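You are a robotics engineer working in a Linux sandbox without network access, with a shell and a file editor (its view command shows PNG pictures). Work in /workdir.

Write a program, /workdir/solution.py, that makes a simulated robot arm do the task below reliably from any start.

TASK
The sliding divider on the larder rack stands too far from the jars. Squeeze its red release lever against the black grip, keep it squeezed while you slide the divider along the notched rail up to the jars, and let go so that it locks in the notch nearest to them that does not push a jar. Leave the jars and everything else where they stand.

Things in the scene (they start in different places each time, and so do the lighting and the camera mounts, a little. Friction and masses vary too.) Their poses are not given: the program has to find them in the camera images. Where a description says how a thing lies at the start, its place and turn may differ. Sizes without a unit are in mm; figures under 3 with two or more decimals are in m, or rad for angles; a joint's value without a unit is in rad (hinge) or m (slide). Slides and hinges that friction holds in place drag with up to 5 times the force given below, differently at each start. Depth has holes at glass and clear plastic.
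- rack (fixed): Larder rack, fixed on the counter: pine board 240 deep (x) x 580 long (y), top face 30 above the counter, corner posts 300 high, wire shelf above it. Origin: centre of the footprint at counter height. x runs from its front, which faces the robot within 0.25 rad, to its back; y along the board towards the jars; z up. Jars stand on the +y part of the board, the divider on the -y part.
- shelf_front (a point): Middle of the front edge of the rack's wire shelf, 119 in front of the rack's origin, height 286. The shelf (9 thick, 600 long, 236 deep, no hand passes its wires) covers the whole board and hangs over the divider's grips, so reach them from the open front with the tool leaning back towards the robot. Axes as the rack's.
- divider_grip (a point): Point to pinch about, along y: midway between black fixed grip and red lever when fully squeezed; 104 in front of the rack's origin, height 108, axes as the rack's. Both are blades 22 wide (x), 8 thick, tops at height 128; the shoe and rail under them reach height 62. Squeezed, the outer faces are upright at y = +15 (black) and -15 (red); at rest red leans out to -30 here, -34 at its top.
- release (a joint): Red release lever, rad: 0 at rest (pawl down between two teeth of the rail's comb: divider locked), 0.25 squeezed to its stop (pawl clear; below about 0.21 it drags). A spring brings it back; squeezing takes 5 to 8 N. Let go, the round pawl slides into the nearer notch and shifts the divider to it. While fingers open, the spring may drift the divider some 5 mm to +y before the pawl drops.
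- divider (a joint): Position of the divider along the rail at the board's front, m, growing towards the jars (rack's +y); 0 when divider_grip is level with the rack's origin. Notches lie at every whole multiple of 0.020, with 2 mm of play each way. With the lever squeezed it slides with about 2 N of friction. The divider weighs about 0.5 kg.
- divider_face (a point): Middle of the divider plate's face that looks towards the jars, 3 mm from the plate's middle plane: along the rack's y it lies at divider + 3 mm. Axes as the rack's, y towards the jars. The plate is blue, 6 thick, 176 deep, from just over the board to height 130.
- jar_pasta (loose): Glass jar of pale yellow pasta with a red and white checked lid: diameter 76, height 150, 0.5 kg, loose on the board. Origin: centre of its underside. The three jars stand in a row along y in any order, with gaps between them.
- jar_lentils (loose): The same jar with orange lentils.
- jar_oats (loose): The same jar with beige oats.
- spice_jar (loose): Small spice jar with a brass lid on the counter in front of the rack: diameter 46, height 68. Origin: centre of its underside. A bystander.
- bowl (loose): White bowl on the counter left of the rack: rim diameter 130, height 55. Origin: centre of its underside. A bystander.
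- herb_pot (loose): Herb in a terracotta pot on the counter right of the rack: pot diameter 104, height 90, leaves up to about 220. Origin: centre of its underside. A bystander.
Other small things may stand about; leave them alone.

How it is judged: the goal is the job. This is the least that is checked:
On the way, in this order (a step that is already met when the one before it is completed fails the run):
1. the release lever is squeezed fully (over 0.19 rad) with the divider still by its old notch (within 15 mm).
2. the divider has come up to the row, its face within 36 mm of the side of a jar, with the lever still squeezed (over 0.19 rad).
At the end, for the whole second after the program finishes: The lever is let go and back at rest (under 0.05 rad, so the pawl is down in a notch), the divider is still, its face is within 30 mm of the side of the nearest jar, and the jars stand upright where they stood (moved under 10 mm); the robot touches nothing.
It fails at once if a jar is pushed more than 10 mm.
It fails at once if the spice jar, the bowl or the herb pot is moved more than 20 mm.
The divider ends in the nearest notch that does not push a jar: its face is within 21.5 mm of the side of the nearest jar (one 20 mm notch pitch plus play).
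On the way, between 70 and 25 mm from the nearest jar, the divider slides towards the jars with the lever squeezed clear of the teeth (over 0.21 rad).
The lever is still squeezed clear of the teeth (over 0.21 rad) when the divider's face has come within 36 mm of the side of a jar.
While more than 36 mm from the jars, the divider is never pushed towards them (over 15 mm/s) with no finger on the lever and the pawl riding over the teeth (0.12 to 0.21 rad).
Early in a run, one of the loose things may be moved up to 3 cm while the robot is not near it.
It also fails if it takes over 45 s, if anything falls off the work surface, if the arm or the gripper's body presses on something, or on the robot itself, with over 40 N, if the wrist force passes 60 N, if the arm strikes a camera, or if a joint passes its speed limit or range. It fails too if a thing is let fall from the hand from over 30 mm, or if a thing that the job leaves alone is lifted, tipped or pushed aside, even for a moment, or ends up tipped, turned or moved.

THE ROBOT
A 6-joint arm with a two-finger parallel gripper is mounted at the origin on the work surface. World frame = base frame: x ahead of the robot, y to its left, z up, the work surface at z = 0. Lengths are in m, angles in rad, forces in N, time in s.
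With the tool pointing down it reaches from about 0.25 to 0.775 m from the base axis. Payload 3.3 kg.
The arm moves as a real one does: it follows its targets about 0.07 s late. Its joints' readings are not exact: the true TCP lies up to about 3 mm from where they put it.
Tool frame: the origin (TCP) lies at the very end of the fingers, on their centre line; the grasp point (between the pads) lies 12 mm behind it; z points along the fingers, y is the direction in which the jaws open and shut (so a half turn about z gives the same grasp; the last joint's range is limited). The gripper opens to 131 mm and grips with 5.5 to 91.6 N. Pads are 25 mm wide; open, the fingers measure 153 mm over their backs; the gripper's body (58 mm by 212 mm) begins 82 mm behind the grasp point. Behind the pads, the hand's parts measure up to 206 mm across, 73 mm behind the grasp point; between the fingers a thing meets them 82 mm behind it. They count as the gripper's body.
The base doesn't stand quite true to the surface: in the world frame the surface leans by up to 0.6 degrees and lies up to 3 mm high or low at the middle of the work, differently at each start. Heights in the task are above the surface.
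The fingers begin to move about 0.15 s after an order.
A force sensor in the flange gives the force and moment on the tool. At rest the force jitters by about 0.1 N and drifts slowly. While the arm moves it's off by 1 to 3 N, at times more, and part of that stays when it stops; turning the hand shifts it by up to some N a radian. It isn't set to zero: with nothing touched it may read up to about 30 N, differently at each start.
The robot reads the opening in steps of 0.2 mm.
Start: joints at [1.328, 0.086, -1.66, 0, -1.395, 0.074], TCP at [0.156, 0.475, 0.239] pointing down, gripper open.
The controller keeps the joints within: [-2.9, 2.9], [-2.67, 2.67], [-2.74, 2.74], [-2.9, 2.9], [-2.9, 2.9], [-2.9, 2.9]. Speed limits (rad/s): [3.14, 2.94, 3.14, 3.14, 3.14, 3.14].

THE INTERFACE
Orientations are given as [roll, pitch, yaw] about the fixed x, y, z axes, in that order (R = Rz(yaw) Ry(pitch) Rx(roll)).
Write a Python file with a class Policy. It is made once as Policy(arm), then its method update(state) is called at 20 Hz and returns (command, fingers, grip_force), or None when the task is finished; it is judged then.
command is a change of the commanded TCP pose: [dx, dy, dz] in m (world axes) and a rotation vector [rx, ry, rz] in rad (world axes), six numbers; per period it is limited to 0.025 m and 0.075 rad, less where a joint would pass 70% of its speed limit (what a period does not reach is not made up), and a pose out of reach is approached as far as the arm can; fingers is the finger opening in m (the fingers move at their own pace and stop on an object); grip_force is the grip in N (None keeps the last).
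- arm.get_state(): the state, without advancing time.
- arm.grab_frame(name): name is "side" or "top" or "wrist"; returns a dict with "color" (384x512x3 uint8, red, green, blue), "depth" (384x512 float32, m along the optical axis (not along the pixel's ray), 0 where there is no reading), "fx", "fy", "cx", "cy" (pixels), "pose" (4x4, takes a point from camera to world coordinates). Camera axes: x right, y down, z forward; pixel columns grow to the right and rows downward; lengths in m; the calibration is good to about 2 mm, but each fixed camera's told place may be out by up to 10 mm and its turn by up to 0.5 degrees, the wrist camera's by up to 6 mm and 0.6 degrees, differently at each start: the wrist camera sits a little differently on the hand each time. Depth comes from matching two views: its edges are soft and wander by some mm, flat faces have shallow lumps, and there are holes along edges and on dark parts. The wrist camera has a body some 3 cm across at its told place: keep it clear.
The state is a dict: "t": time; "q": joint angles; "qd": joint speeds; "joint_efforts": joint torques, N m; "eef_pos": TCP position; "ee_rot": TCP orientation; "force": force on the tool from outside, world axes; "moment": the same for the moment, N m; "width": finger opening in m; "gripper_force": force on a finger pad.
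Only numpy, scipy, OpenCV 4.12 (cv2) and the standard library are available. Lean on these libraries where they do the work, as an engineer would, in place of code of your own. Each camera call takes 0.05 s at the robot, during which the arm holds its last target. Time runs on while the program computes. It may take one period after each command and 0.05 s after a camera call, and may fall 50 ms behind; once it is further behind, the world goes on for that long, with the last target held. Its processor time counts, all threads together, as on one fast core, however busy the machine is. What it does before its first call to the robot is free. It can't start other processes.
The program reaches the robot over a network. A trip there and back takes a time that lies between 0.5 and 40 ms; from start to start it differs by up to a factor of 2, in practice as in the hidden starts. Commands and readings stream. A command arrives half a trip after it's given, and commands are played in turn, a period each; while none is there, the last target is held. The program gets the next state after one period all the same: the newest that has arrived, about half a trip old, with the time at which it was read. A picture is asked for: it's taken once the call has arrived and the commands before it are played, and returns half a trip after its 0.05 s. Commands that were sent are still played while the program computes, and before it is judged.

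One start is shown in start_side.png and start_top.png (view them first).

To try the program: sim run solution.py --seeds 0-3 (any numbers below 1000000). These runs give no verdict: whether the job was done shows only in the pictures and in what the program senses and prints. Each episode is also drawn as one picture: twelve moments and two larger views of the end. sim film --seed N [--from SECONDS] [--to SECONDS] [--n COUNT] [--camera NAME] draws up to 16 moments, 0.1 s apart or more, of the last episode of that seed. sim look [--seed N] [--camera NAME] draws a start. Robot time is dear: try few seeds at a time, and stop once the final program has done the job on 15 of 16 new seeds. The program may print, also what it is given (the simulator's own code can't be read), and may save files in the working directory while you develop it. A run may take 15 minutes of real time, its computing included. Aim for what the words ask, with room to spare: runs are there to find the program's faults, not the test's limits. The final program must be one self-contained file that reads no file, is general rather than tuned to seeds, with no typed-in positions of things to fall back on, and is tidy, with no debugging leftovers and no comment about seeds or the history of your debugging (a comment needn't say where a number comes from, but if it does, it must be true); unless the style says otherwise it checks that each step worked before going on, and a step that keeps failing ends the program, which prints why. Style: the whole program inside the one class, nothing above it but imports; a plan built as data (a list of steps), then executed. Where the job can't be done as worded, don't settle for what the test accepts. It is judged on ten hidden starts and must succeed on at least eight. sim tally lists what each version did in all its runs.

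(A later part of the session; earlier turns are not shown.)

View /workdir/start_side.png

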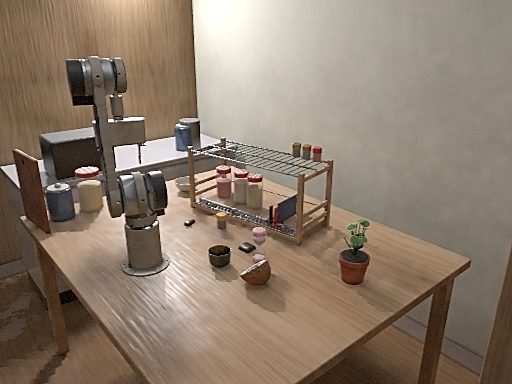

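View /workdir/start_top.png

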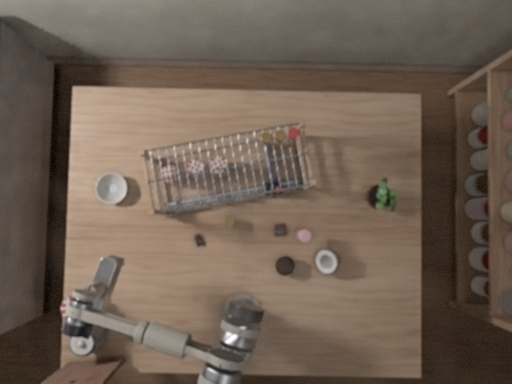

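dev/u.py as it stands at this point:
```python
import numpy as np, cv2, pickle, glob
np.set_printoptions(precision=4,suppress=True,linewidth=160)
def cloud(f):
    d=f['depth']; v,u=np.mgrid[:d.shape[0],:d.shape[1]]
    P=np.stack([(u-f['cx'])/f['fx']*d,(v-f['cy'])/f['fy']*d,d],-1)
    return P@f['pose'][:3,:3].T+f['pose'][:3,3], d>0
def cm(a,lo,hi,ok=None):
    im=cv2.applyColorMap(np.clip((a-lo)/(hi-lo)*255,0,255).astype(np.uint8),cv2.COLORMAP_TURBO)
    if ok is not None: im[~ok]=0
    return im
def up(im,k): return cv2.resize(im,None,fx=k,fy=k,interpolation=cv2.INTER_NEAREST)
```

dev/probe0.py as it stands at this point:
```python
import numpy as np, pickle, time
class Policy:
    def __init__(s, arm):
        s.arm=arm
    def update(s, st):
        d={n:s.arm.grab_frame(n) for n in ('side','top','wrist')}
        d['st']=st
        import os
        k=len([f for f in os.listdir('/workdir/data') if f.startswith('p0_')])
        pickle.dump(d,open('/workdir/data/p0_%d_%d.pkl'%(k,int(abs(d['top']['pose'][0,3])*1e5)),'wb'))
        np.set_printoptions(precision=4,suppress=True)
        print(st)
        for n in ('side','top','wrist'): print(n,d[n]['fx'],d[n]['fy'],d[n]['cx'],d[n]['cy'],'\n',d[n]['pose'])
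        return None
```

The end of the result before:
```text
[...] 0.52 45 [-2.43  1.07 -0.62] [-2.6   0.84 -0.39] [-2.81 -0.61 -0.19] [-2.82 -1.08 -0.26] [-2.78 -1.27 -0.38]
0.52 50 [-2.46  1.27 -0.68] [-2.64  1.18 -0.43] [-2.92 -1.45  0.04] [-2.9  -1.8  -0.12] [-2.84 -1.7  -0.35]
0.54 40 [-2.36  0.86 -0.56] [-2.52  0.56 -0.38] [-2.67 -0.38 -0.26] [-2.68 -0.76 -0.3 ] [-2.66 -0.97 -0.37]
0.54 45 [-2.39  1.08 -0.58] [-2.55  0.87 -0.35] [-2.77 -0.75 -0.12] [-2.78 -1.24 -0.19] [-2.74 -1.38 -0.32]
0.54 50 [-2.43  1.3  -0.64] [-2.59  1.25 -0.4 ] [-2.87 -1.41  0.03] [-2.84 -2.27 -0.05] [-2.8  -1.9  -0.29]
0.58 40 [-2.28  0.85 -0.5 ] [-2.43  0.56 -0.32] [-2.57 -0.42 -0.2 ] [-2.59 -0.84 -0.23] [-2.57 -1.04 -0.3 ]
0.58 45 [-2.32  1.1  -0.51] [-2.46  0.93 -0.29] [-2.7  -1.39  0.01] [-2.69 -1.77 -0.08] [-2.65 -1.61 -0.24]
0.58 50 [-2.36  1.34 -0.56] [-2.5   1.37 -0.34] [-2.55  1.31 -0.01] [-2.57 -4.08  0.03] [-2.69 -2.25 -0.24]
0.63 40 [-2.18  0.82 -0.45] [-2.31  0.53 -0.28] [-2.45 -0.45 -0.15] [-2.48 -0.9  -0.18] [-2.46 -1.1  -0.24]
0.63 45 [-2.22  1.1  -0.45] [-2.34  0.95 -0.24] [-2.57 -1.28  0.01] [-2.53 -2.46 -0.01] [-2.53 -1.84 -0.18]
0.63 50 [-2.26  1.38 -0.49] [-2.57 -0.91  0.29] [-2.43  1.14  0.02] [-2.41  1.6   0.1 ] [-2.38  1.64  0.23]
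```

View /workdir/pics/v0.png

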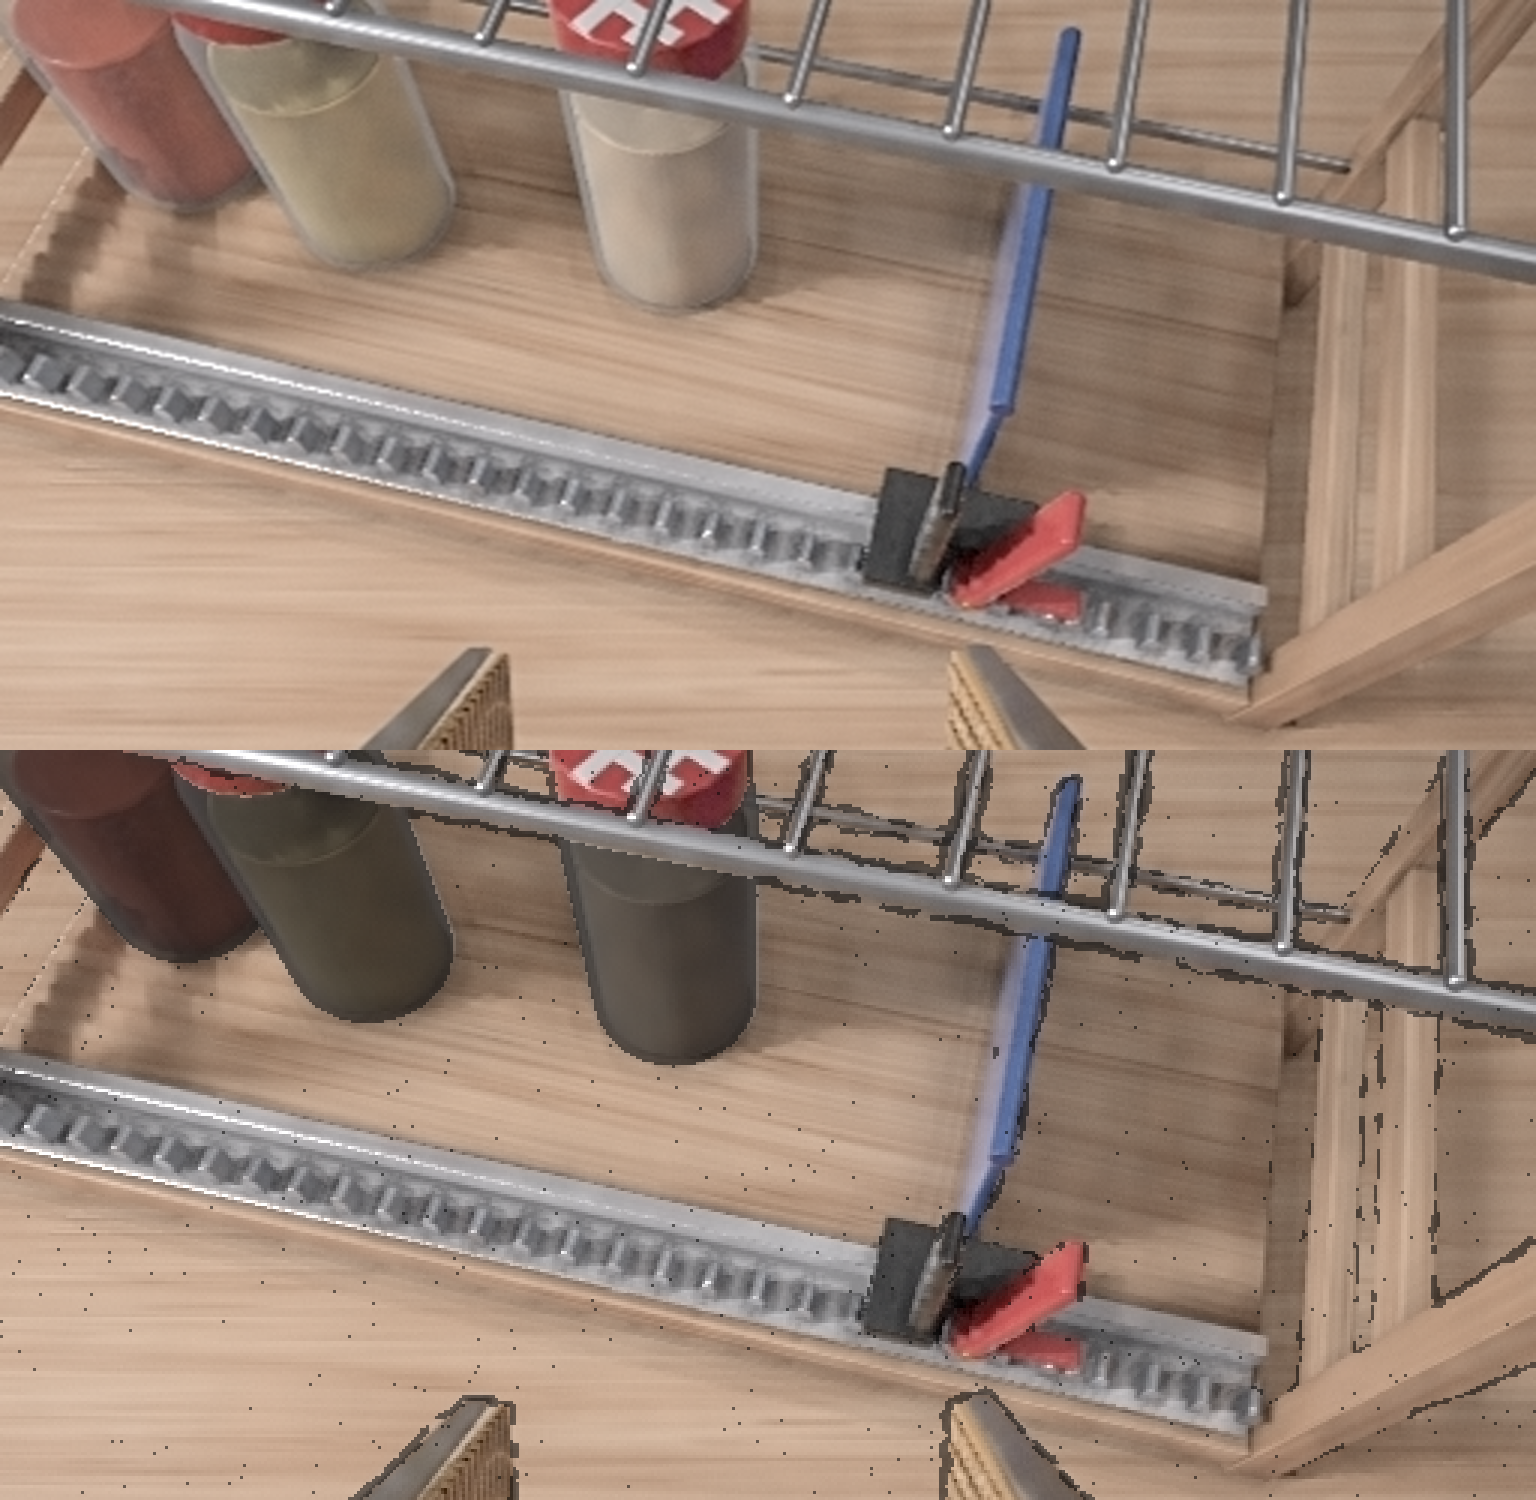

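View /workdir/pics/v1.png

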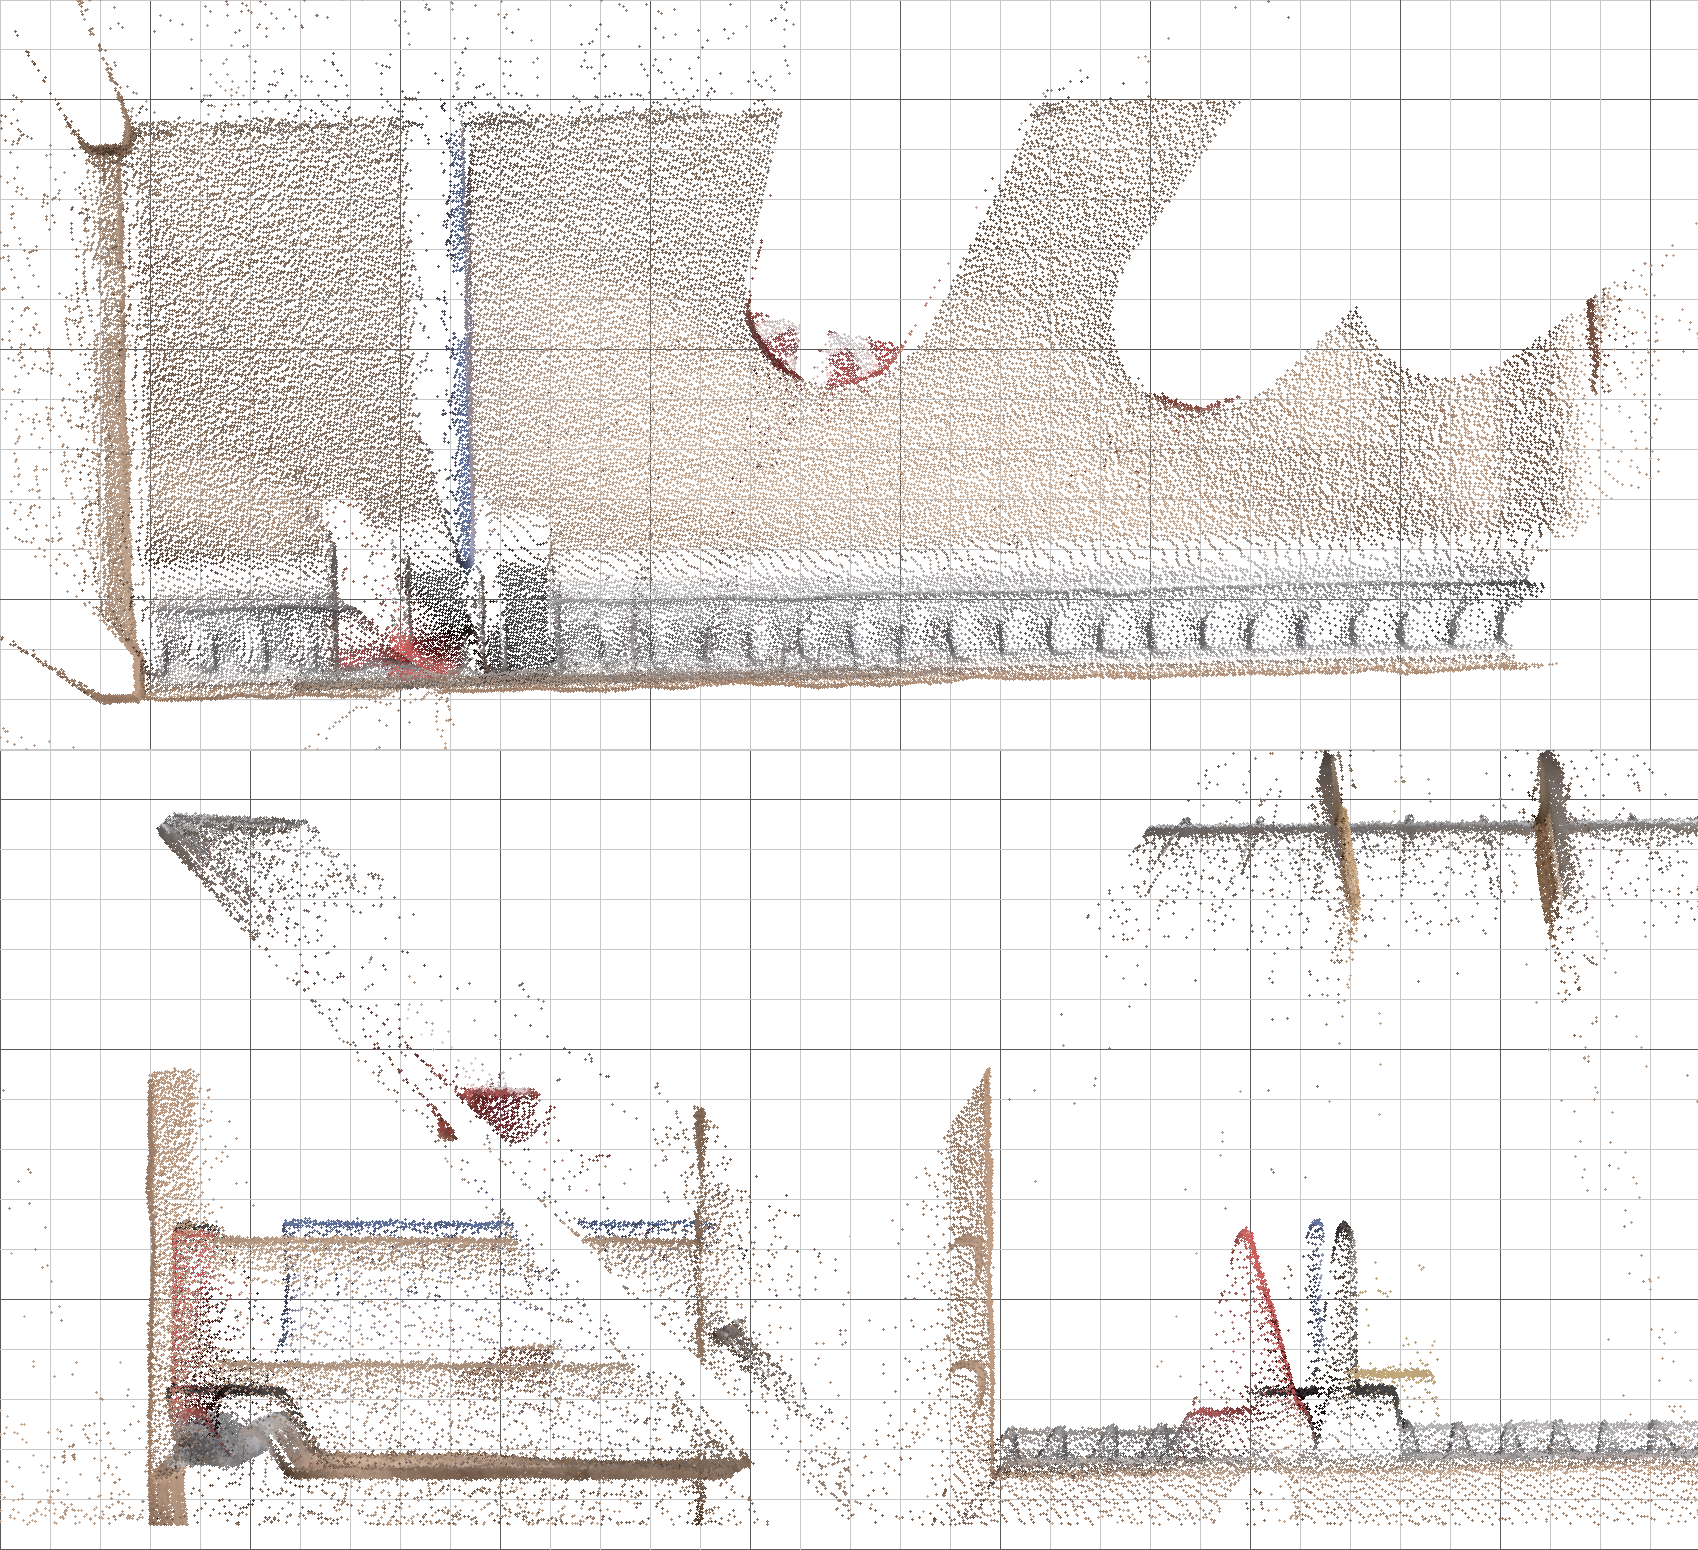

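```bash
cd /workdir/dev; cat >> u.py <<'E'
from scipy.spatial.transform import Rotation as Ro
def plot(Q,C,i,j,ri,rj,s=2500,g=.02):
    im=np.full((int(round((rj[1]-rj[0])*s)),int(round((ri[1]-ri[0])*s)),3),255,np.uint8)
    for k in np.arange(-1,1,g):
        col=(200,200,200) if abs(round(k*10)-k*10)>.01 else (90,90,90)
        x=int((k-ri[0])*s);y=int((rj[1]-k)*s);cv2.line(im,(x,0),(x,9999),col);cv2.line(im,(0,y),(9999,y),col)
    for p,cc in zip(Q,C): cv2.circle(im,(int((p[i]-ri[0])*s),int((rj[1]-p[j])*s)),1,cc.tolist(),-1)
    return im
E
cat > f.py <<'E'
from u import *
rows=[]
L=[(d['wrist'],d['st']) for d in (pickle.load(open(fn,'rb')) for fn in sorted(glob.glob('../data/p0_*')))]
log,fr=pickle.load(open('../data/p1.pkl','rb'));L.append((fr[3],log[-1]))
for f,st in L:
    P,ok=cloud(f);Q=(P-st['eef_pos'])@Ro.from_euler('xyz',st['ee_rot']).as_matrix();c=f['color'][...,::-1]
    m=ok&(Q[...,2]<.02)&(abs(Q[...,0])<.04)
    rows.append(np.hstack([plot(Q[m],c[m],1,2,(-.1,.1),(-.06,.01),4000,.01),plot(Q[m],c[m],1,0,(-.1,.1),(-.03,.04),4000,.01),plot(Q[m],c[m],0,2,(-.03,.04),(-.06,.01),4000,.01)]))
cv2.imwrite('../pics/v1.png',np.vstack(rows))
E
python3 f.py
```

View /workdir/pics/v1.png

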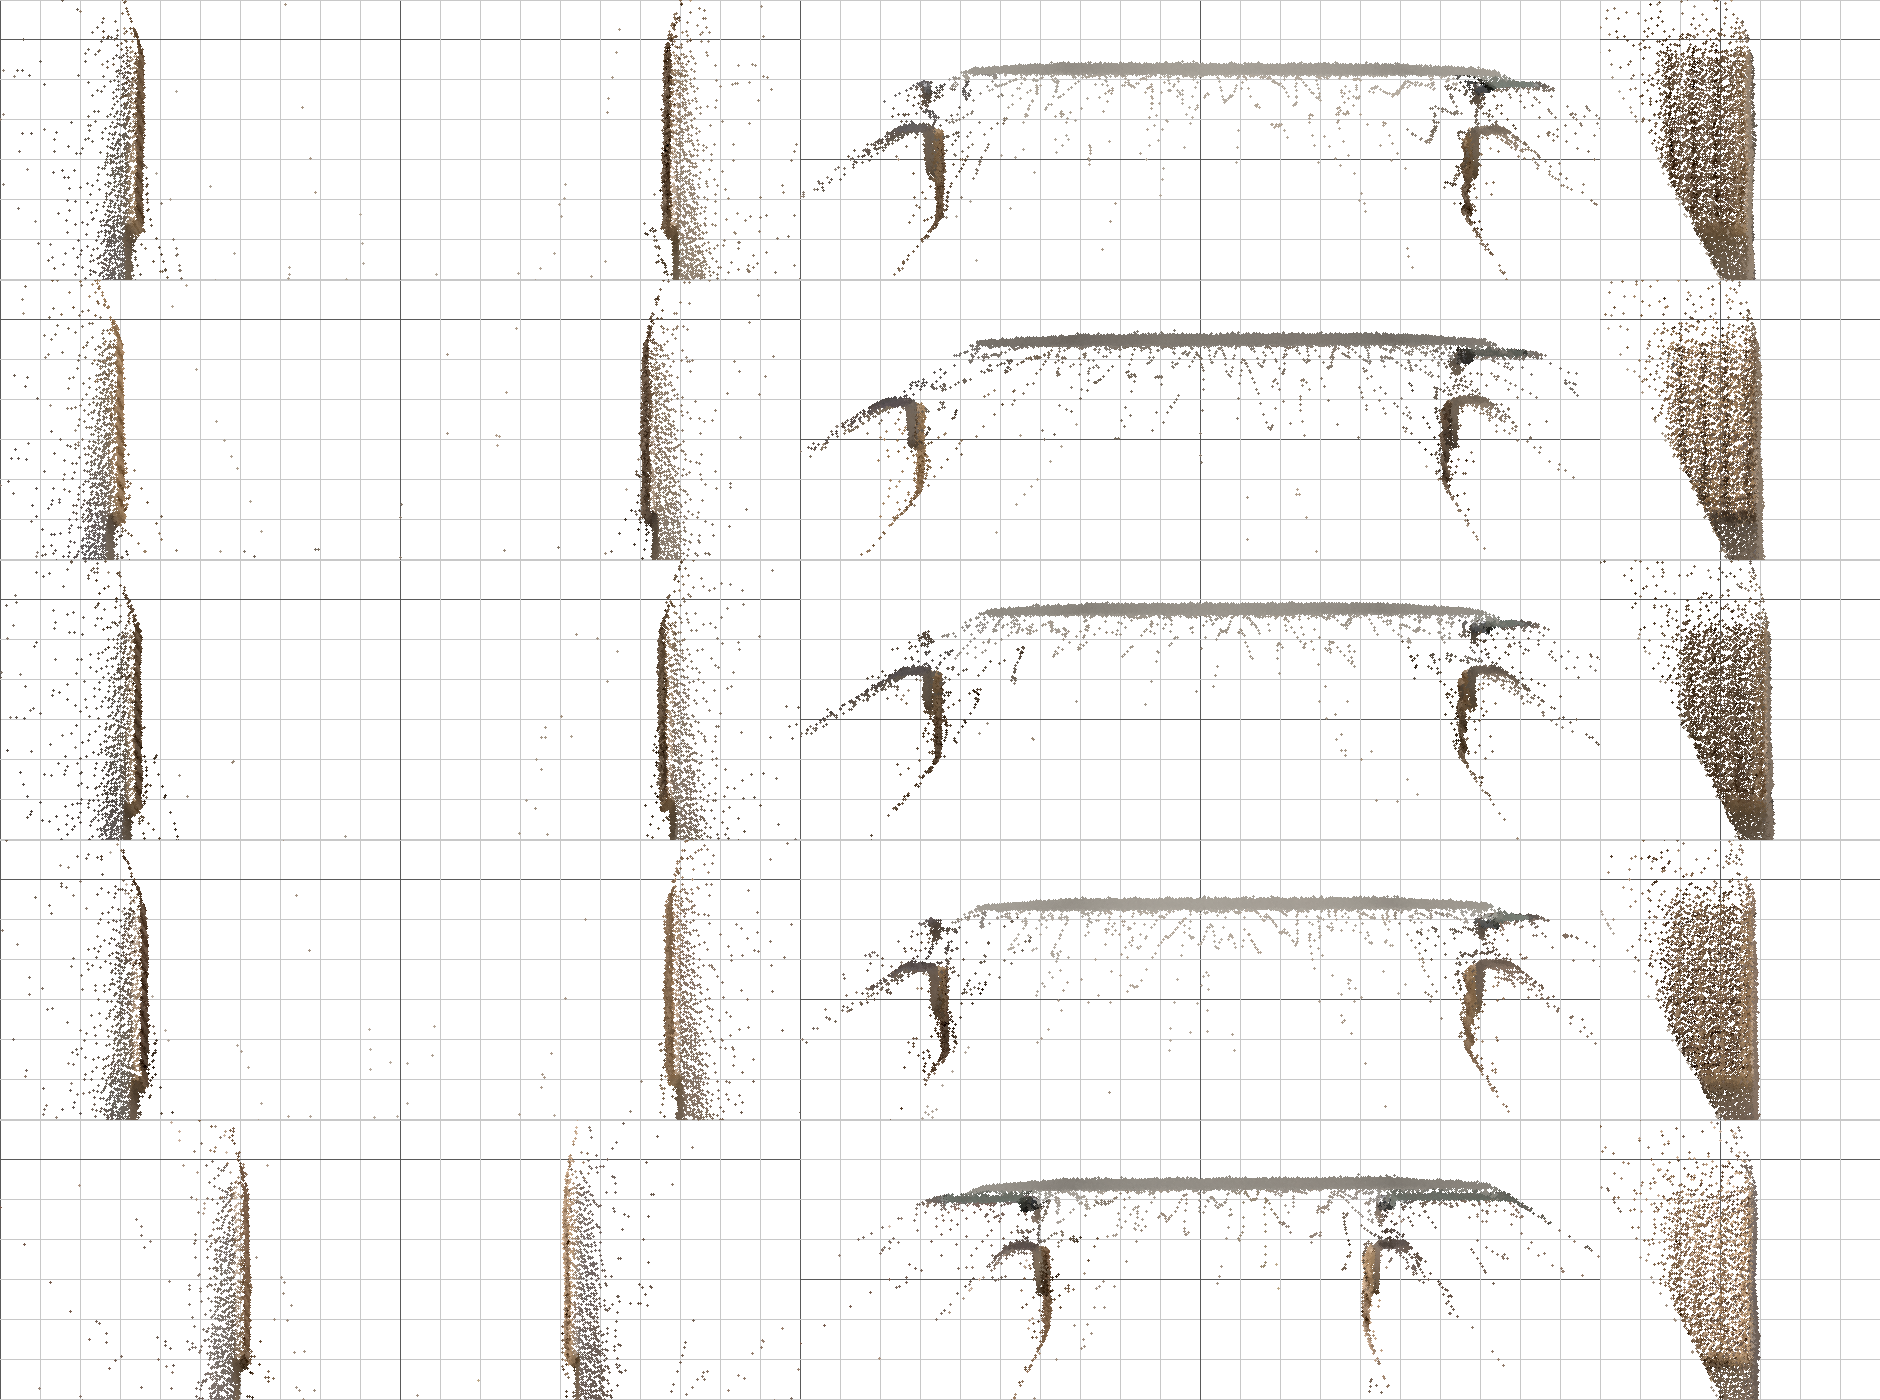

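```bash
cd /workdir; cat > solution.py <<'E'
import cv2
import numpy as np
from scipy.optimize import least_squares
from scipy.spatial.transform import Rotation


class Policy:
    """Slides the larder rack's divider up to the jars and lets it lock.

    Positions are kept in the rack's frame (x to its back, y towards the jars,
    z up). Every step is a generator that yields one arm command per period.
    """

    class StepFailed(Exception):
        """A step's check did not pass."""

    PERIOD = 0.05

    # The rack and its divider.
    BOARD_FRONT, BOARD_TOP, SHELF_TOP = -0.120, 0.030, 0.286
    RACK_OUTLINE = (0.26, 0.62)
    GRIP_X, GRIP_Z, SQUEEZED = -0.104, 0.108, 0.030
    PLATE_TOP, PLATE_HALF = 0.130, 0.003
    PITCH = 0.020
    JAR_RADIUS, JAR_WALL_TOP = 0.038, 0.140

    # The hand. Less lean brings the wrist camera to the shelf; more lean
    # brings the elbow to its limit and the wrist to its singularity.
    LEAN = np.radians(39)
    PAD_HALF = 0.012
    BITE = 0.009                # fingertips past the grip point
    STAND_OFF = 0.060           # along the fingers, before and after the grasp
    OPEN = 0.066
    OPEN_CENTRE = -0.010        # middle of the grips with the lever at rest
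    GRIP_FORCE = 25.0

    # The choice of notch.
    LEAST_GAP = 0.0007          # a notch with less room than this touches the jar
    PLAY_USED = 0.0012          # of the notch's 2 mm each way
    MOST_GAP = 0.0215

    MAX_TRIES = 3
    TIME_LIMIT = 42.0

    def __init__(self, arm):
        cv2.setNumThreads(1)
        self.arm = arm
        self.state = None
        self.fingers = self.OPEN
        self.camera_shift = np.zeros(3)     # wrist camera's error, tool frame
        self.origin = self.axes = None      # the rack's pose
        self.force_zero = np.zeros(3)
        self.notch_y = None                 # the plate's middle plane when locked
        self.jar_y = None                   # the nearest jar's side
        self.final_gap = None

        # (name, action, its arguments, step to go back to if it fails)
        self.plan = [
            ("find rack", self.find_rack, (), "find rack"),
            ("go to rack", self.go_to_rack, (), "go to rack"),
            ("calibrate", self.calibrate_camera, (), "calibrate"),
            ("survey", self.survey, (), "survey"),
            ("line up", self.line_up, (), "line up"),
            ("reach in", self.reach_in, (), "line up"),
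            ("squeeze", self.squeeze, (), "line up"),
            ("slide near", self.slide_to_gap, (0.055,), "slide near"),
            ("slide close", self.slide_to_gap, (0.028,), "slide close"),
            ("slide to notch", self.slide_to_notch, (), "slide to notch"),
            ("let go", self.let_go, (), "let go"),
            ("back out", self.back_out, (), "back out"),
            ("inspect", self.inspect, (), "line up"),
        ]
        self.commands = self.execute()

    # ------------------------------------------------------------ execution

    def update(self, state):
        self.state = state
        command = next(self.commands, None)
        if command is None:
            return None
        return command, self.fingers, self.GRIP_FORCE

    def execute(self):
        names = [step[0] for step in self.plan]
        failures = dict.fromkeys(names, 0)
        index = 0
        while index < len(self.plan):
            name, action, arguments, retry_from = self.plan[index]
            try:
                yield from action(*arguments)
                index += 1
            except self.StepFailed as reason:
                failures[name] += 1
                print(f"Step '{name}' failed: {reason}")
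                if failures[name] >= self.MAX_TRIES or self.state["t"] > self.TIME_LIMIT:
                    print(f"Giving up at step '{name}'.")
                    if self.state["width"] < self.SQUEEZED + 0.01:
                        yield from self.open_off_lever()
                    return
                index = names.index(retry_from)
        print(f"Done: divider locked {self.final_gap * 1000:.1f} mm from the nearest jar.")

    def require(self, condition, reason):
        if not condition:
            raise self.StepFailed(reason)

    # ---------------------------------------------------------------- steps

    def find_rack(self):
        """Rough pose of the rack, from its shelf's outline in the top view."""
        yield from self.wait(1)
        frame = self.arm.grab_frame("top")
        eye, rays = self.rays(frame)
        height = eye[2] + rays[..., 2] * frame["depth"]
        raised = ((frame["depth"] == 0) | (height > 0.06)).astype(np.uint8)
        raised = cv2.morphologyEx(raised, cv2.MORPH_OPEN, np.ones((2, 2), np.uint8))
        raised = cv2.morphologyEx(raised, cv2.MORPH_CLOSE, np.ones((3, 3), np.uint8))
        cv2.drawContours(raised, self.outlines(raised), -1, 1, cv2.FILLED)
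        raised = cv2.morphologyEx(raised, cv2.MORPH_OPEN, self.disc(10))

        boxes = []
        for outline in self.outlines(raised):
            points = self.on_level(eye, rays[outline[:, 0, 1], outline[:, 0, 0]], self.SHELF_TOP)
            centre, size, angle = cv2.minAreaRect(points.astype(np.float32))
            if size[0] > size[1]:
                size, angle = size[::-1], angle + 90
            misfit = np.abs(np.subtract(size, self.RACK_OUTLINE)).sum()
            boxes.append((misfit, centre, (angle + 90) % 180 - 90))
        self.require(boxes and min(boxes)[0] < 0.09, "no rack in the top view")
        _, centre, yaw = min(boxes)
        self.origin = np.array([*centre, 0.0])
        self.axes = Rotation.from_euler("z", yaw, degrees=True)

    def go_to_rack(self):
        """Cross above shelf height, then drop to a view into the rack's front."""
        clear, lean = self.SHELF_TOP + 0.05, np.radians(35)
        here, turned = self.tcp()
        yield from self.move([*here[:2], clear], turned, speed=0.25)
        yield from self.move([-0.22, -0.06, clear], self.leaning(lean / 2), speed=0.35)
        yield from self.move([-0.20, -0.06, 0.21], self.leaning(lean), speed=0.2)
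        yield from self.wait(3)
        self.require(abs(self.state["width"] - self.OPEN) < 0.004, "fingers not at their opening")

    def calibrate_camera(self):
        """Shift the wrist camera so that it sees the pads where they are."""
        yield from self.wait(1)
        self.camera_shift = np.zeros(3)
        view = self.look()
        here, turned = self.tcp()
        points = turned.inv().apply(view["points"][view["valid"]] - here)
        points = points[(points[:, 2] > -0.040) & (points[:, 2] < -0.012)
                        & (np.abs(points[:, 0]) < 0.022)
                        & (np.abs(np.abs(points[:, 1]) - self.OPEN / 2) < 0.015)]
        faces, tops = [], []
        for pad in (points[points[:, 1] < 0], points[points[:, 1] > 0]):
            self.require(len(pad) > 100, "the pads are not in view")
            tops.append(np.percentile(pad[:, 0], 90))
            flank = pad[(pad[:, 0] < tops[-1] - 0.003) & (pad[:, 0] > tops[-1] - 0.016)]
            faces.append(np.sign(pad[0, 1]) * np.percentile(np.abs(flank[:, 1]), 30))
        self.require(abs(faces[1] - faces[0] - self.state["width"]) < 0.005,
                     "the pads seen do not match the opening")
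        self.camera_shift = np.array([self.PAD_HALF - np.mean(tops), -np.mean(faces), 0.0])

    def survey(self):
        """Refine the rack's pose on its board, and find the divider and the jars."""
        yield from self.wait(1)
        view = self.look()
        points = view["points"][view["valid"]]
        level = self.board_plane(view)
        above = points[:, 2] - points[:, :2] @ level[:2] - level[2] + self.BOARD_TOP
        front = points[(above > 0.008) & (above < 0.023) & (np.abs(points[:, 1]) < 0.26)
                       & (np.abs(points[:, 0] - self.BOARD_FRONT) < 0.04)]
        self.require(len(front) > 200, "the board's front edge is not in view")
        slope, offset = self.robust_fit(front[:, 1:2], front[:, 0])
        on_edge = front[np.abs(front[:, 0] - slope * front[:, 1] - offset) < 0.003]
        self.require(len(on_edge) > 200 and np.ptp(on_edge[:, 1]) > 0.2,
                     "the board's front edge is not a line")

        turn = Rotation.from_euler("z", -np.arctan(slope))
        corner = np.array([offset, 0.0, level @ [self.GRIP_X, view["eye"][1], 1.0]])
        self.origin = self.origin + self.axes.apply(
            corner - turn.apply([self.BOARD_FRONT, 0.0, self.BOARD_TOP]))
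        self.axes = self.axes * turn

        view = self.look()
        self.notch_y = self.find_plate(view)
        self.jar_y = self.find_jar(view, self.notch_y)

    def line_up(self):
        """Stand off from the grips with the open fingers in line with them."""
        yield from self.move(self.grasp_point(self.STAND_OFF), self.leaning(self.LEAN), speed=0.12)
        yield from self.wait(3)
        self.notch_y = self.plate_edge(self.look()) - self.PLATE_HALF
        yield from self.move(self.grasp_point(self.STAND_OFF), self.leaning(self.LEAN), speed=0.05)
        self.require(np.linalg.norm(self.tcp()[0] - self.grasp_point(self.STAND_OFF)) < 0.003,
                     "the hand did not get in front of the grips")

    def reach_in(self):
        yield from self.zero_force()
        start = self.tcp()[0]
        for command in self.glide(self.grasp_point(0.0) - start, speed=0.06):
            if np.linalg.norm(self.force()) > 12.0:
                yield from self.move(start, self.leaning(self.LEAN), speed=0.06)
                raise self.StepFailed("the hand met something on its way in")
            yield command
        yield from self.wait(5)
        self.notch_y = self.plate_edge(self.look()) - self.PLATE_HALF

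    def squeeze(self):
        yield from self.zero_force()
        yield from self.work_jaws(self.SQUEEZED, self.notch_y - self.tcp()[0][1], seconds=1.0)
        self.fingers = 0.0
        yield from self.wait(10)
        if not self.lever_squeezed():
            width = self.state["width"]
            yield from self.open_off_lever()
            yield from self.back_out()
            raise self.StepFailed(f"the fingers stopped at {width * 1000:.1f} mm")

    def slide_to_gap(self, gap):
        """Slide up to a gap from the jar as last seen, and look at the jar again."""
        yield from self.slide(max(0.0, self.jar_y - gap - self.PLATE_HALF - self.tcp()[0][1]))
        self.measure_gap()

    def slide_to_notch(self):
        """Stop in the last notch before the jar, using its play to keep a margin."""
        yield from self.wait(1)
        gap = np.mean([self.measure_gap() for _ in range(2)])
        room = self.jar_y - self.notch_y - self.PLATE_HALF
        notch_gap = (room - self.LEAST_GAP) % self.PITCH + self.LEAST_GAP
        goal = notch_gap + np.interp(notch_gap, [0.003, 0.006, 0.015, 0.018],
                                     [self.PLAY_USED, 0.0, 0.0, -self.PLAY_USED])
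        for _ in range(3):
            yield from self.slide(gap - goal, speed=0.025)
            gap = self.measure_gap()
            if abs(gap - goal) < 0.0006:
                break
        self.require(abs(gap - goal) < 0.002, "the divider did not stop at its notch")

    def let_go(self):
        yield from self.open_off_lever()
        self.require(self.state["width"] > self.OPEN - 0.004, "the fingers did not open")

    def back_out(self):
        start = self.tcp()[0]
        away = self.leaning(self.LEAN).apply([0.0, 0.0, -self.STAND_OFF])
        yield from self.move(start + away, self.leaning(self.LEAN), speed=0.08)
        self.require(np.linalg.norm(self.tcp()[0] - start - away) < 0.01, "the hand is not clear")

    def inspect(self):
        """Check that the lever is back at rest and the divider is by the jar."""
        yield from self.wait(3)
        view = self.look()
        face = self.plate_edge(view)
        self.notch_y = face - self.PLATE_HALF
        self.jar_y = self.find_jar(view, self.notch_y)
        self.final_gap = self.jar_y - face
        self.require(self.notch_y - self.find_lever(view) > 0.024, "the lever is not back at rest")
        self.require(self.final_gap < self.MOST_GAP + 0.001,
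                     f"the gap is still {self.final_gap * 1000:.1f} mm")

    # --------------------------------------------------------------- motion

    def tcp(self):
        """Position and orientation of the TCP in the rack's frame."""
        to_rack = self.axes.inv()
        return (to_rack.apply(self.state["eef_pos"] - self.origin),
                to_rack * Rotation.from_euler("xyz", self.state["ee_rot"]))

    def force(self):
        return self.axes.inv().apply(self.state["force"] - self.force_zero)

    def lever_squeezed(self):
        return abs(self.state["width"] - self.SQUEEZED) < 0.0025

    @staticmethod
    def leaning(angle):
        """Jaws along the rail, fingers pointing down and into the rack, camera on top."""
        return Rotation.from_euler("xy", [np.pi, -angle])

    def grasp_point(self, stand_off):
        grips = np.array([self.GRIP_X, self.notch_y + self.OPEN_CENTRE, self.GRIP_Z])
        return grips + self.leaning(self.LEAN).apply([0.0, 0.0, self.BITE - stand_off])

    def command(self, shift, turn=(0.0, 0.0, 0.0)):
        return self.axes.apply(np.array([shift, turn], float)).ravel()

    @staticmethod
    def wait(periods):
        for _ in range(periods):
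            yield np.zeros(6)

    def zero_force(self):
        readings = []
        for command in self.wait(3):
            yield command
            readings.append(self.state["force"])
        self.force_zero = np.mean(readings, axis=0)

    def glide(self, shift, turn=(0.0, 0.0, 0.0), *, speed):
        """Commands for a straight move that eases in and out; speed is its mean."""
        seconds = max(np.linalg.norm(shift) / speed, np.linalg.norm(turn) / 0.6, 0.25)
        phase = np.linspace(0.0, 1.0, int(np.ceil(seconds / self.PERIOD)) + 1)
        for share in np.diff(phase * phase * (3 - 2 * phase)):
            yield self.command(share * np.asarray(shift), share * np.asarray(turn))

    def move(self, position, orientation, *, speed):
        here, turned = self.tcp()
        yield from self.glide(position - here, (orientation * turned.inv()).as_rotvec(), speed=speed)
        yield from self.wait(4)

    def slide(self, distance, speed=0.035):
        """Carry the divider along the rail, giving way to forces across it."""
        for command in self.glide([0.0, distance, 0.0], speed=speed):
            force = self.force()
            if abs(force[1]) > 25.0 or np.linalg.norm(force) > 40.0:
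                yield from self.glide([0.0, np.copysign(0.002, force[1]), 0.0], speed=speed)
                raise self.StepFailed("the divider is jammed")
            self.require(self.lever_squeezed(), "the lever is no longer squeezed")
            across = (force - np.clip(force, -2.5, 2.5)) * [1.0, 0.0, 1.0]
            yield command + self.command(np.clip(1e-5 * across, -2e-4, 2e-4))
        yield from self.wait(6)

    def work_jaws(self, width, shift, seconds):
        """Bring the fingers steadily to a width while the hand shifts along the rail."""
        count = round(seconds / self.PERIOD)
        for index, self.fingers in enumerate(np.linspace(self.state["width"], width, count + 1)):
            # The fingers answer later than the arm does, so their orders lead.
            yield self.command([0.0, shift / count if index >= 2 else 0.0, 0.0])
        yield self.command([0.0, shift / count, 0.0])

    def open_off_lever(self):
        """Open with the black grip's finger kept still, so the spring cannot drift the divider."""
        travel = (self.OPEN - self.state["width"]) / 2
        yield from self.work_jaws(self.OPEN, -travel, seconds=1.6)
        yield from self.wait(4)
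        yield from self.glide([0.0, travel + self.OPEN_CENTRE, 0.0], speed=0.025)
        yield from self.wait(4)

    # ----------------------------------------------------------- perception

    @staticmethod
    def rays(frame):
        """The camera's place and each pixel's ray (of unit depth) in the world."""
        rows, columns = np.indices(frame["depth"].shape)
        rays = np.dstack([(columns - frame["cx"]) / frame["fx"],
                          (rows - frame["cy"]) / frame["fy"], np.ones(rows.shape)])
        return frame["pose"][:3, 3], rays @ frame["pose"][:3, :3].T

    @staticmethod
    def on_level(eye, rays, height):
        """Where rays meet a level plane, as x and y."""
        return eye[:2] + rays[..., :2] * ((height - eye[2]) / rays[..., 2])[..., None]

    @staticmethod
    def disc(radius):
        return cv2.getStructuringElement(cv2.MORPH_ELLIPSE, (2 * radius + 1,) * 2)

    @staticmethod
    def outlines(mask):
        return cv2.findContours(mask, cv2.RETR_EXTERNAL, cv2.CHAIN_APPROX_NONE)[0]

    @staticmethod
    def robust_fit(inputs, values):
        """Slopes and offset of a linear fit that disregards outliers."""
        design = np.column_stack([inputs, np.ones(len(values))])
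        start = np.append(np.zeros(inputs.shape[1]), np.median(values))
        return least_squares(lambda p: design @ p - values, start, jac=lambda p: design.copy(),
                             loss="cauchy", f_scale=0.001).x

    def look(self):
        """A wrist picture with its rays and points in the rack's frame."""
        frame = self.arm.grab_frame("wrist")
        eye, rays = self.rays(frame)
        eye = self.axes.inv().apply(eye - self.origin) + self.tcp()[1].apply(self.camera_shift)
        rays = rays @ self.axes.as_matrix()
        return {"eye": eye, "rays": rays, "points": eye + rays * frame["depth"][..., None],
                "valid": frame["depth"] > 0, "color": frame["color"].astype(np.float32)}

    def board_plane(self, view):
        """The board's top as z = a x + b y + c."""
        points = view["points"][::4, ::4][view["valid"][::4, ::4]]
        points = points[(points[:, 0] > -0.05) & (points[:, 0] < 0.08) & (np.abs(points[:, 1]) < 0.25)
                        & (np.abs(points[:, 2] - self.BOARD_TOP) < 0.015)]
        self.require(len(points) > 150, "the board is not in view")
        return self.robust_fit(points[:, :2], points[:, 2])

    @staticmethod
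    def blueness(view):
        red, _, blue = np.moveaxis(view["color"], -1, 0)
        return (blue - red) / (blue + red + 10.0)

    def find_plate(self, view):
        """Rough y of the blue plate's middle plane."""
        x, y, z = np.moveaxis(view["points"], -1, 0)
        plate = (view["valid"] & (self.blueness(view) > 0.12) & (np.abs(x) < 0.09)
                 & (np.abs(y) < 0.29) & (z > 0.09) & (z < self.PLATE_TOP + 0.01))
        self.require(plate.sum() > 60, "the divider is not in view")
        return np.median(y[plate])

    def plate_edge(self, view):
        """y of the plate's face, from its top edge seen from just behind its plane."""
        x, y = np.moveaxis(self.on_level(view["eye"], view["rays"], self.PLATE_TOP), -1, 0)
        near = (np.abs(y - view["eye"][1]) < 0.04) & (x > -0.06) & (x < 0.04)
        blue = self.blueness(view)
        edges = []
        for row in np.flatnonzero(near.any(axis=1)):
            columns = np.flatnonzero(near[row] & (blue[row] > 0.12))
            if len(columns) < 4:
                continue
            span = slice(columns[0] - 5, columns[0] + 4)
            profile = blue[row, span]
            cover = np.clip((profile - profile[:2].mean()) / (profile[-2:].mean() - profile[:2].mean()), 0, 1)
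            edges.append(np.interp(span.stop - 0.5 - cover.sum(), np.arange(y.shape[1]), y[row]))
        self.require(len(edges) > 15, "the divider's edge is not in view")
        return np.median(edges)

    def find_lever(self, view):
        """y of the top of the red lever."""
        red, green, _ = np.moveaxis(view["color"], -1, 0)
        x, y, z = np.moveaxis(view["points"], -1, 0)
        lever = (view["valid"] & (red > 1.7 * green) & (np.abs(x - self.GRIP_X) < 0.02)
                 & (np.abs(y - self.notch_y + 0.02) < 0.03) & (z > 0.115) & (z < 0.14))
        self.require(lever.sum() > 15, "the lever is not in view")
        return np.median(y[lever])

    def find_jar(self, view, plate_y):
        """y of the nearest jar's side, from the hole that its glass leaves in the depth."""
        eye, rays = view["eye"], view["rays"]
        level = self.board_plane(view)
        reach = (level @ [*eye[:2], 1.0] - eye[2]) / (rays[..., 2] - rays[..., :2] @ level[:2])
        ground = eye[:2] + rays[..., :2] * reach[..., None]
        glass = cv2.morphologyEx((~view["valid"]).astype(np.uint8), cv2.MORPH_OPEN, self.disc(3))

        # Seen from above the board, a jar's hole holds its base and stretches away behind it.
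        corners = (np.array([0, 0, -1, -1]), np.array([0, -1, 0, -1]))
        rows, columns = np.indices(glass.shape, np.float32)
        low = np.array([-0.1, plate_y])
        to_plan = cv2.getPerspectiveTransform(np.column_stack([columns[corners], rows[corners]]),
                                              ((ground[corners] - low) * 1000).astype(np.float32))
        plan = cv2.warpPerspective(glass, to_plan, (260, 500), flags=cv2.INTER_NEAREST)
        inside = cv2.distanceTransform(plan, cv2.DIST_L2, cv2.DIST_MASK_PRECISE) / 1000
        centres = np.argwhere(inside > self.JAR_RADIUS - 0.006)[:, ::-1] / 1000 + low
        self.require(len(centres) > 0, "no jar in view")
        guess = centres[np.argmin(centres @ [0.5, 1.0])]

        # Rays along the hole's rim graze the jar's wall or the edge of its base.
        on_board = view["valid"] & (np.abs(view["points"][..., 2] - self.BOARD_TOP) < 0.012)
        rim = [(rays[a][pair] + rays[b][pair]) / 2
               for ahead, behind in ((np.s_[:, 1:], np.s_[:, :-1]), (np.s_[1:], np.s_[:-1]))
               for a, b in ((ahead, behind), (behind, ahead))
               for pair in [(glass[a] > 0) & on_board[b]]]
        rim = np.concatenate(rim)
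        foot = self.on_level(eye, rim, level @ [*guess, 1.0])
        along = self.on_level(eye, rim, self.JAR_WALL_TOP) - foot

        def misfit(centre):
            share = np.clip(((centre - foot) * along).sum(1) / (along ** 2).sum(1), 0, 1)
            return np.linalg.norm(foot + share[:, None] * along - centre, axis=1) - self.JAR_RADIUS

        centre = guess
        for scale in (0.004, 0.0007):
            centre = least_squares(misfit, centre, loss="arctan", f_scale=scale).x
        self.require((np.abs(misfit(centre)) < 0.0015).sum() > 60, "the jar's outline does not fit")
        return centre[1] - self.JAR_RADIUS

    def measure_gap(self):
        """Gap between the held divider and the jar, both from one picture."""
        view = self.look()
        face = self.plate_edge(view)
        self.jar_y = self.find_jar(view, face)
        return self.jar_y - face
E
cat > dev/mk.py <<'E'
src=open('/workdir/solution.py').read().replace('class Policy:','class Base:')
src+='''
import pickle
class Policy(Base):
    def __init__(s,arm):
        outer=s; s.log=[]; s.fr=[]; s.step=''
        class A:
            def grab_frame(_,n):
                f=arm.grab_frame(n); outer.fr.append((n,outer.step,f,outer.state,outer.origin,outer.axes,outer.camera_shift.copy())); return f
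        Base.__init__(s,A())
        def wrap(name,act):
            def g(*a):
                s.step=name; t=s.state['t']; i=len(s.log)
                yield from act(*a)
                F=np.array([l[2] for l in s.log[i:]])
                print('%-14s t=%.1f w=%.1f tcp=%s notch=%.1f jar=%.1f F=%s..%s'%(name,s.state['t'],s.state['width']*1e3,(s.tcp()[0]*1e3).round(1),(s.notch_y or 0)*1e3,(s.jar_y or 0)*1e3,F.min(0).round(),F.max(0).round()))
            return g
        s.plan=[(n,wrap(n,a),b,c) for n,a,b,c in s.plan]
    def measure_gap(s):
        g=Base.measure_gap(s); print('   gap %.2f face-tcp %.2f notchgap %.2f'%(g*1e3,(s.jar_y-g-s.tcp()[0][1])*1e3,(s.jar_y-s.notch_y-.003)*1e3%20)); return g
    def update(s,st):
        s.state=st
        s.log.append((s.step,st,s.force() if s.axes is not None else np.zeros(3),s.fingers))
        r=Base.update(s,st)
        if r is None:
            q=np.array([l[1]['q'] for l in s.log]); tag='%04d'%int(abs(s.fr[0][2]['pose'][0,3])*1e6%1e4)
            print(tag,'origin',s.origin.round(3),'yaw',s.axes.as_rotvec()[2].round(3),'shift',(s.camera_shift*1e3).round(1),'qmin',q.min(0).round(2),'qmax',q.max(0).round(2))
            pickle.dump((s.log,s.fr),open('/workdir/data/r_%s.pkl'%tag,'wb'))
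        return r
'''
open('/workdir/dev/traced.py','w').write(src)
E
cat > dev/off.py <<'E'
from u import *
import sys,time;sys.path.insert(0,'..')
from solution import Policy
log,fr=pickle.load(open('../data/p1.pkl','rb'))
class A:
    def grab_frame(s,n): return fr[3] if n=='wrist' else pickle.load(open('../data/p0_3_39745.pkl','rb'))['top']
class A:
    def grab_frame(s,n): return fr[3] if n=='wrist' else pickle.load(open('../data/p0_0_38583.pkl','rb'))['top']
p=Policy(A());p.state=log[-1];p.OPEN=.08
for g in (p.find_rack,p.calibrate_camera,p.survey):
    t=time.time();list(g());print(p.origin,p.axes.as_rotvec(),p.camera_shift,p.notch_y,p.jar_y,time.time()-t)
print(p.find_lever(p.look()))
E
cd dev; python3 off.py
```

```text
[ 0.6311 -0.0352  0.    ] [ 0.      0.     -0.2161] [0. 0. 0.] None None 0.44053149223327637
[ 0.6311 -0.0352  0.    ] [ 0.      0.     -0.2161] [ 0.0035 -0.0017  0.    ] None None 0.2247600555419922
[ 0.6205 -0.0357  0.0042] [ 0.      0.     -0.2396] [ 0.0035 -0.0017  0.    ] -0.1699578959821558 -0.05617487352221616 0.3670954704284668
-0.19840859443192965
```

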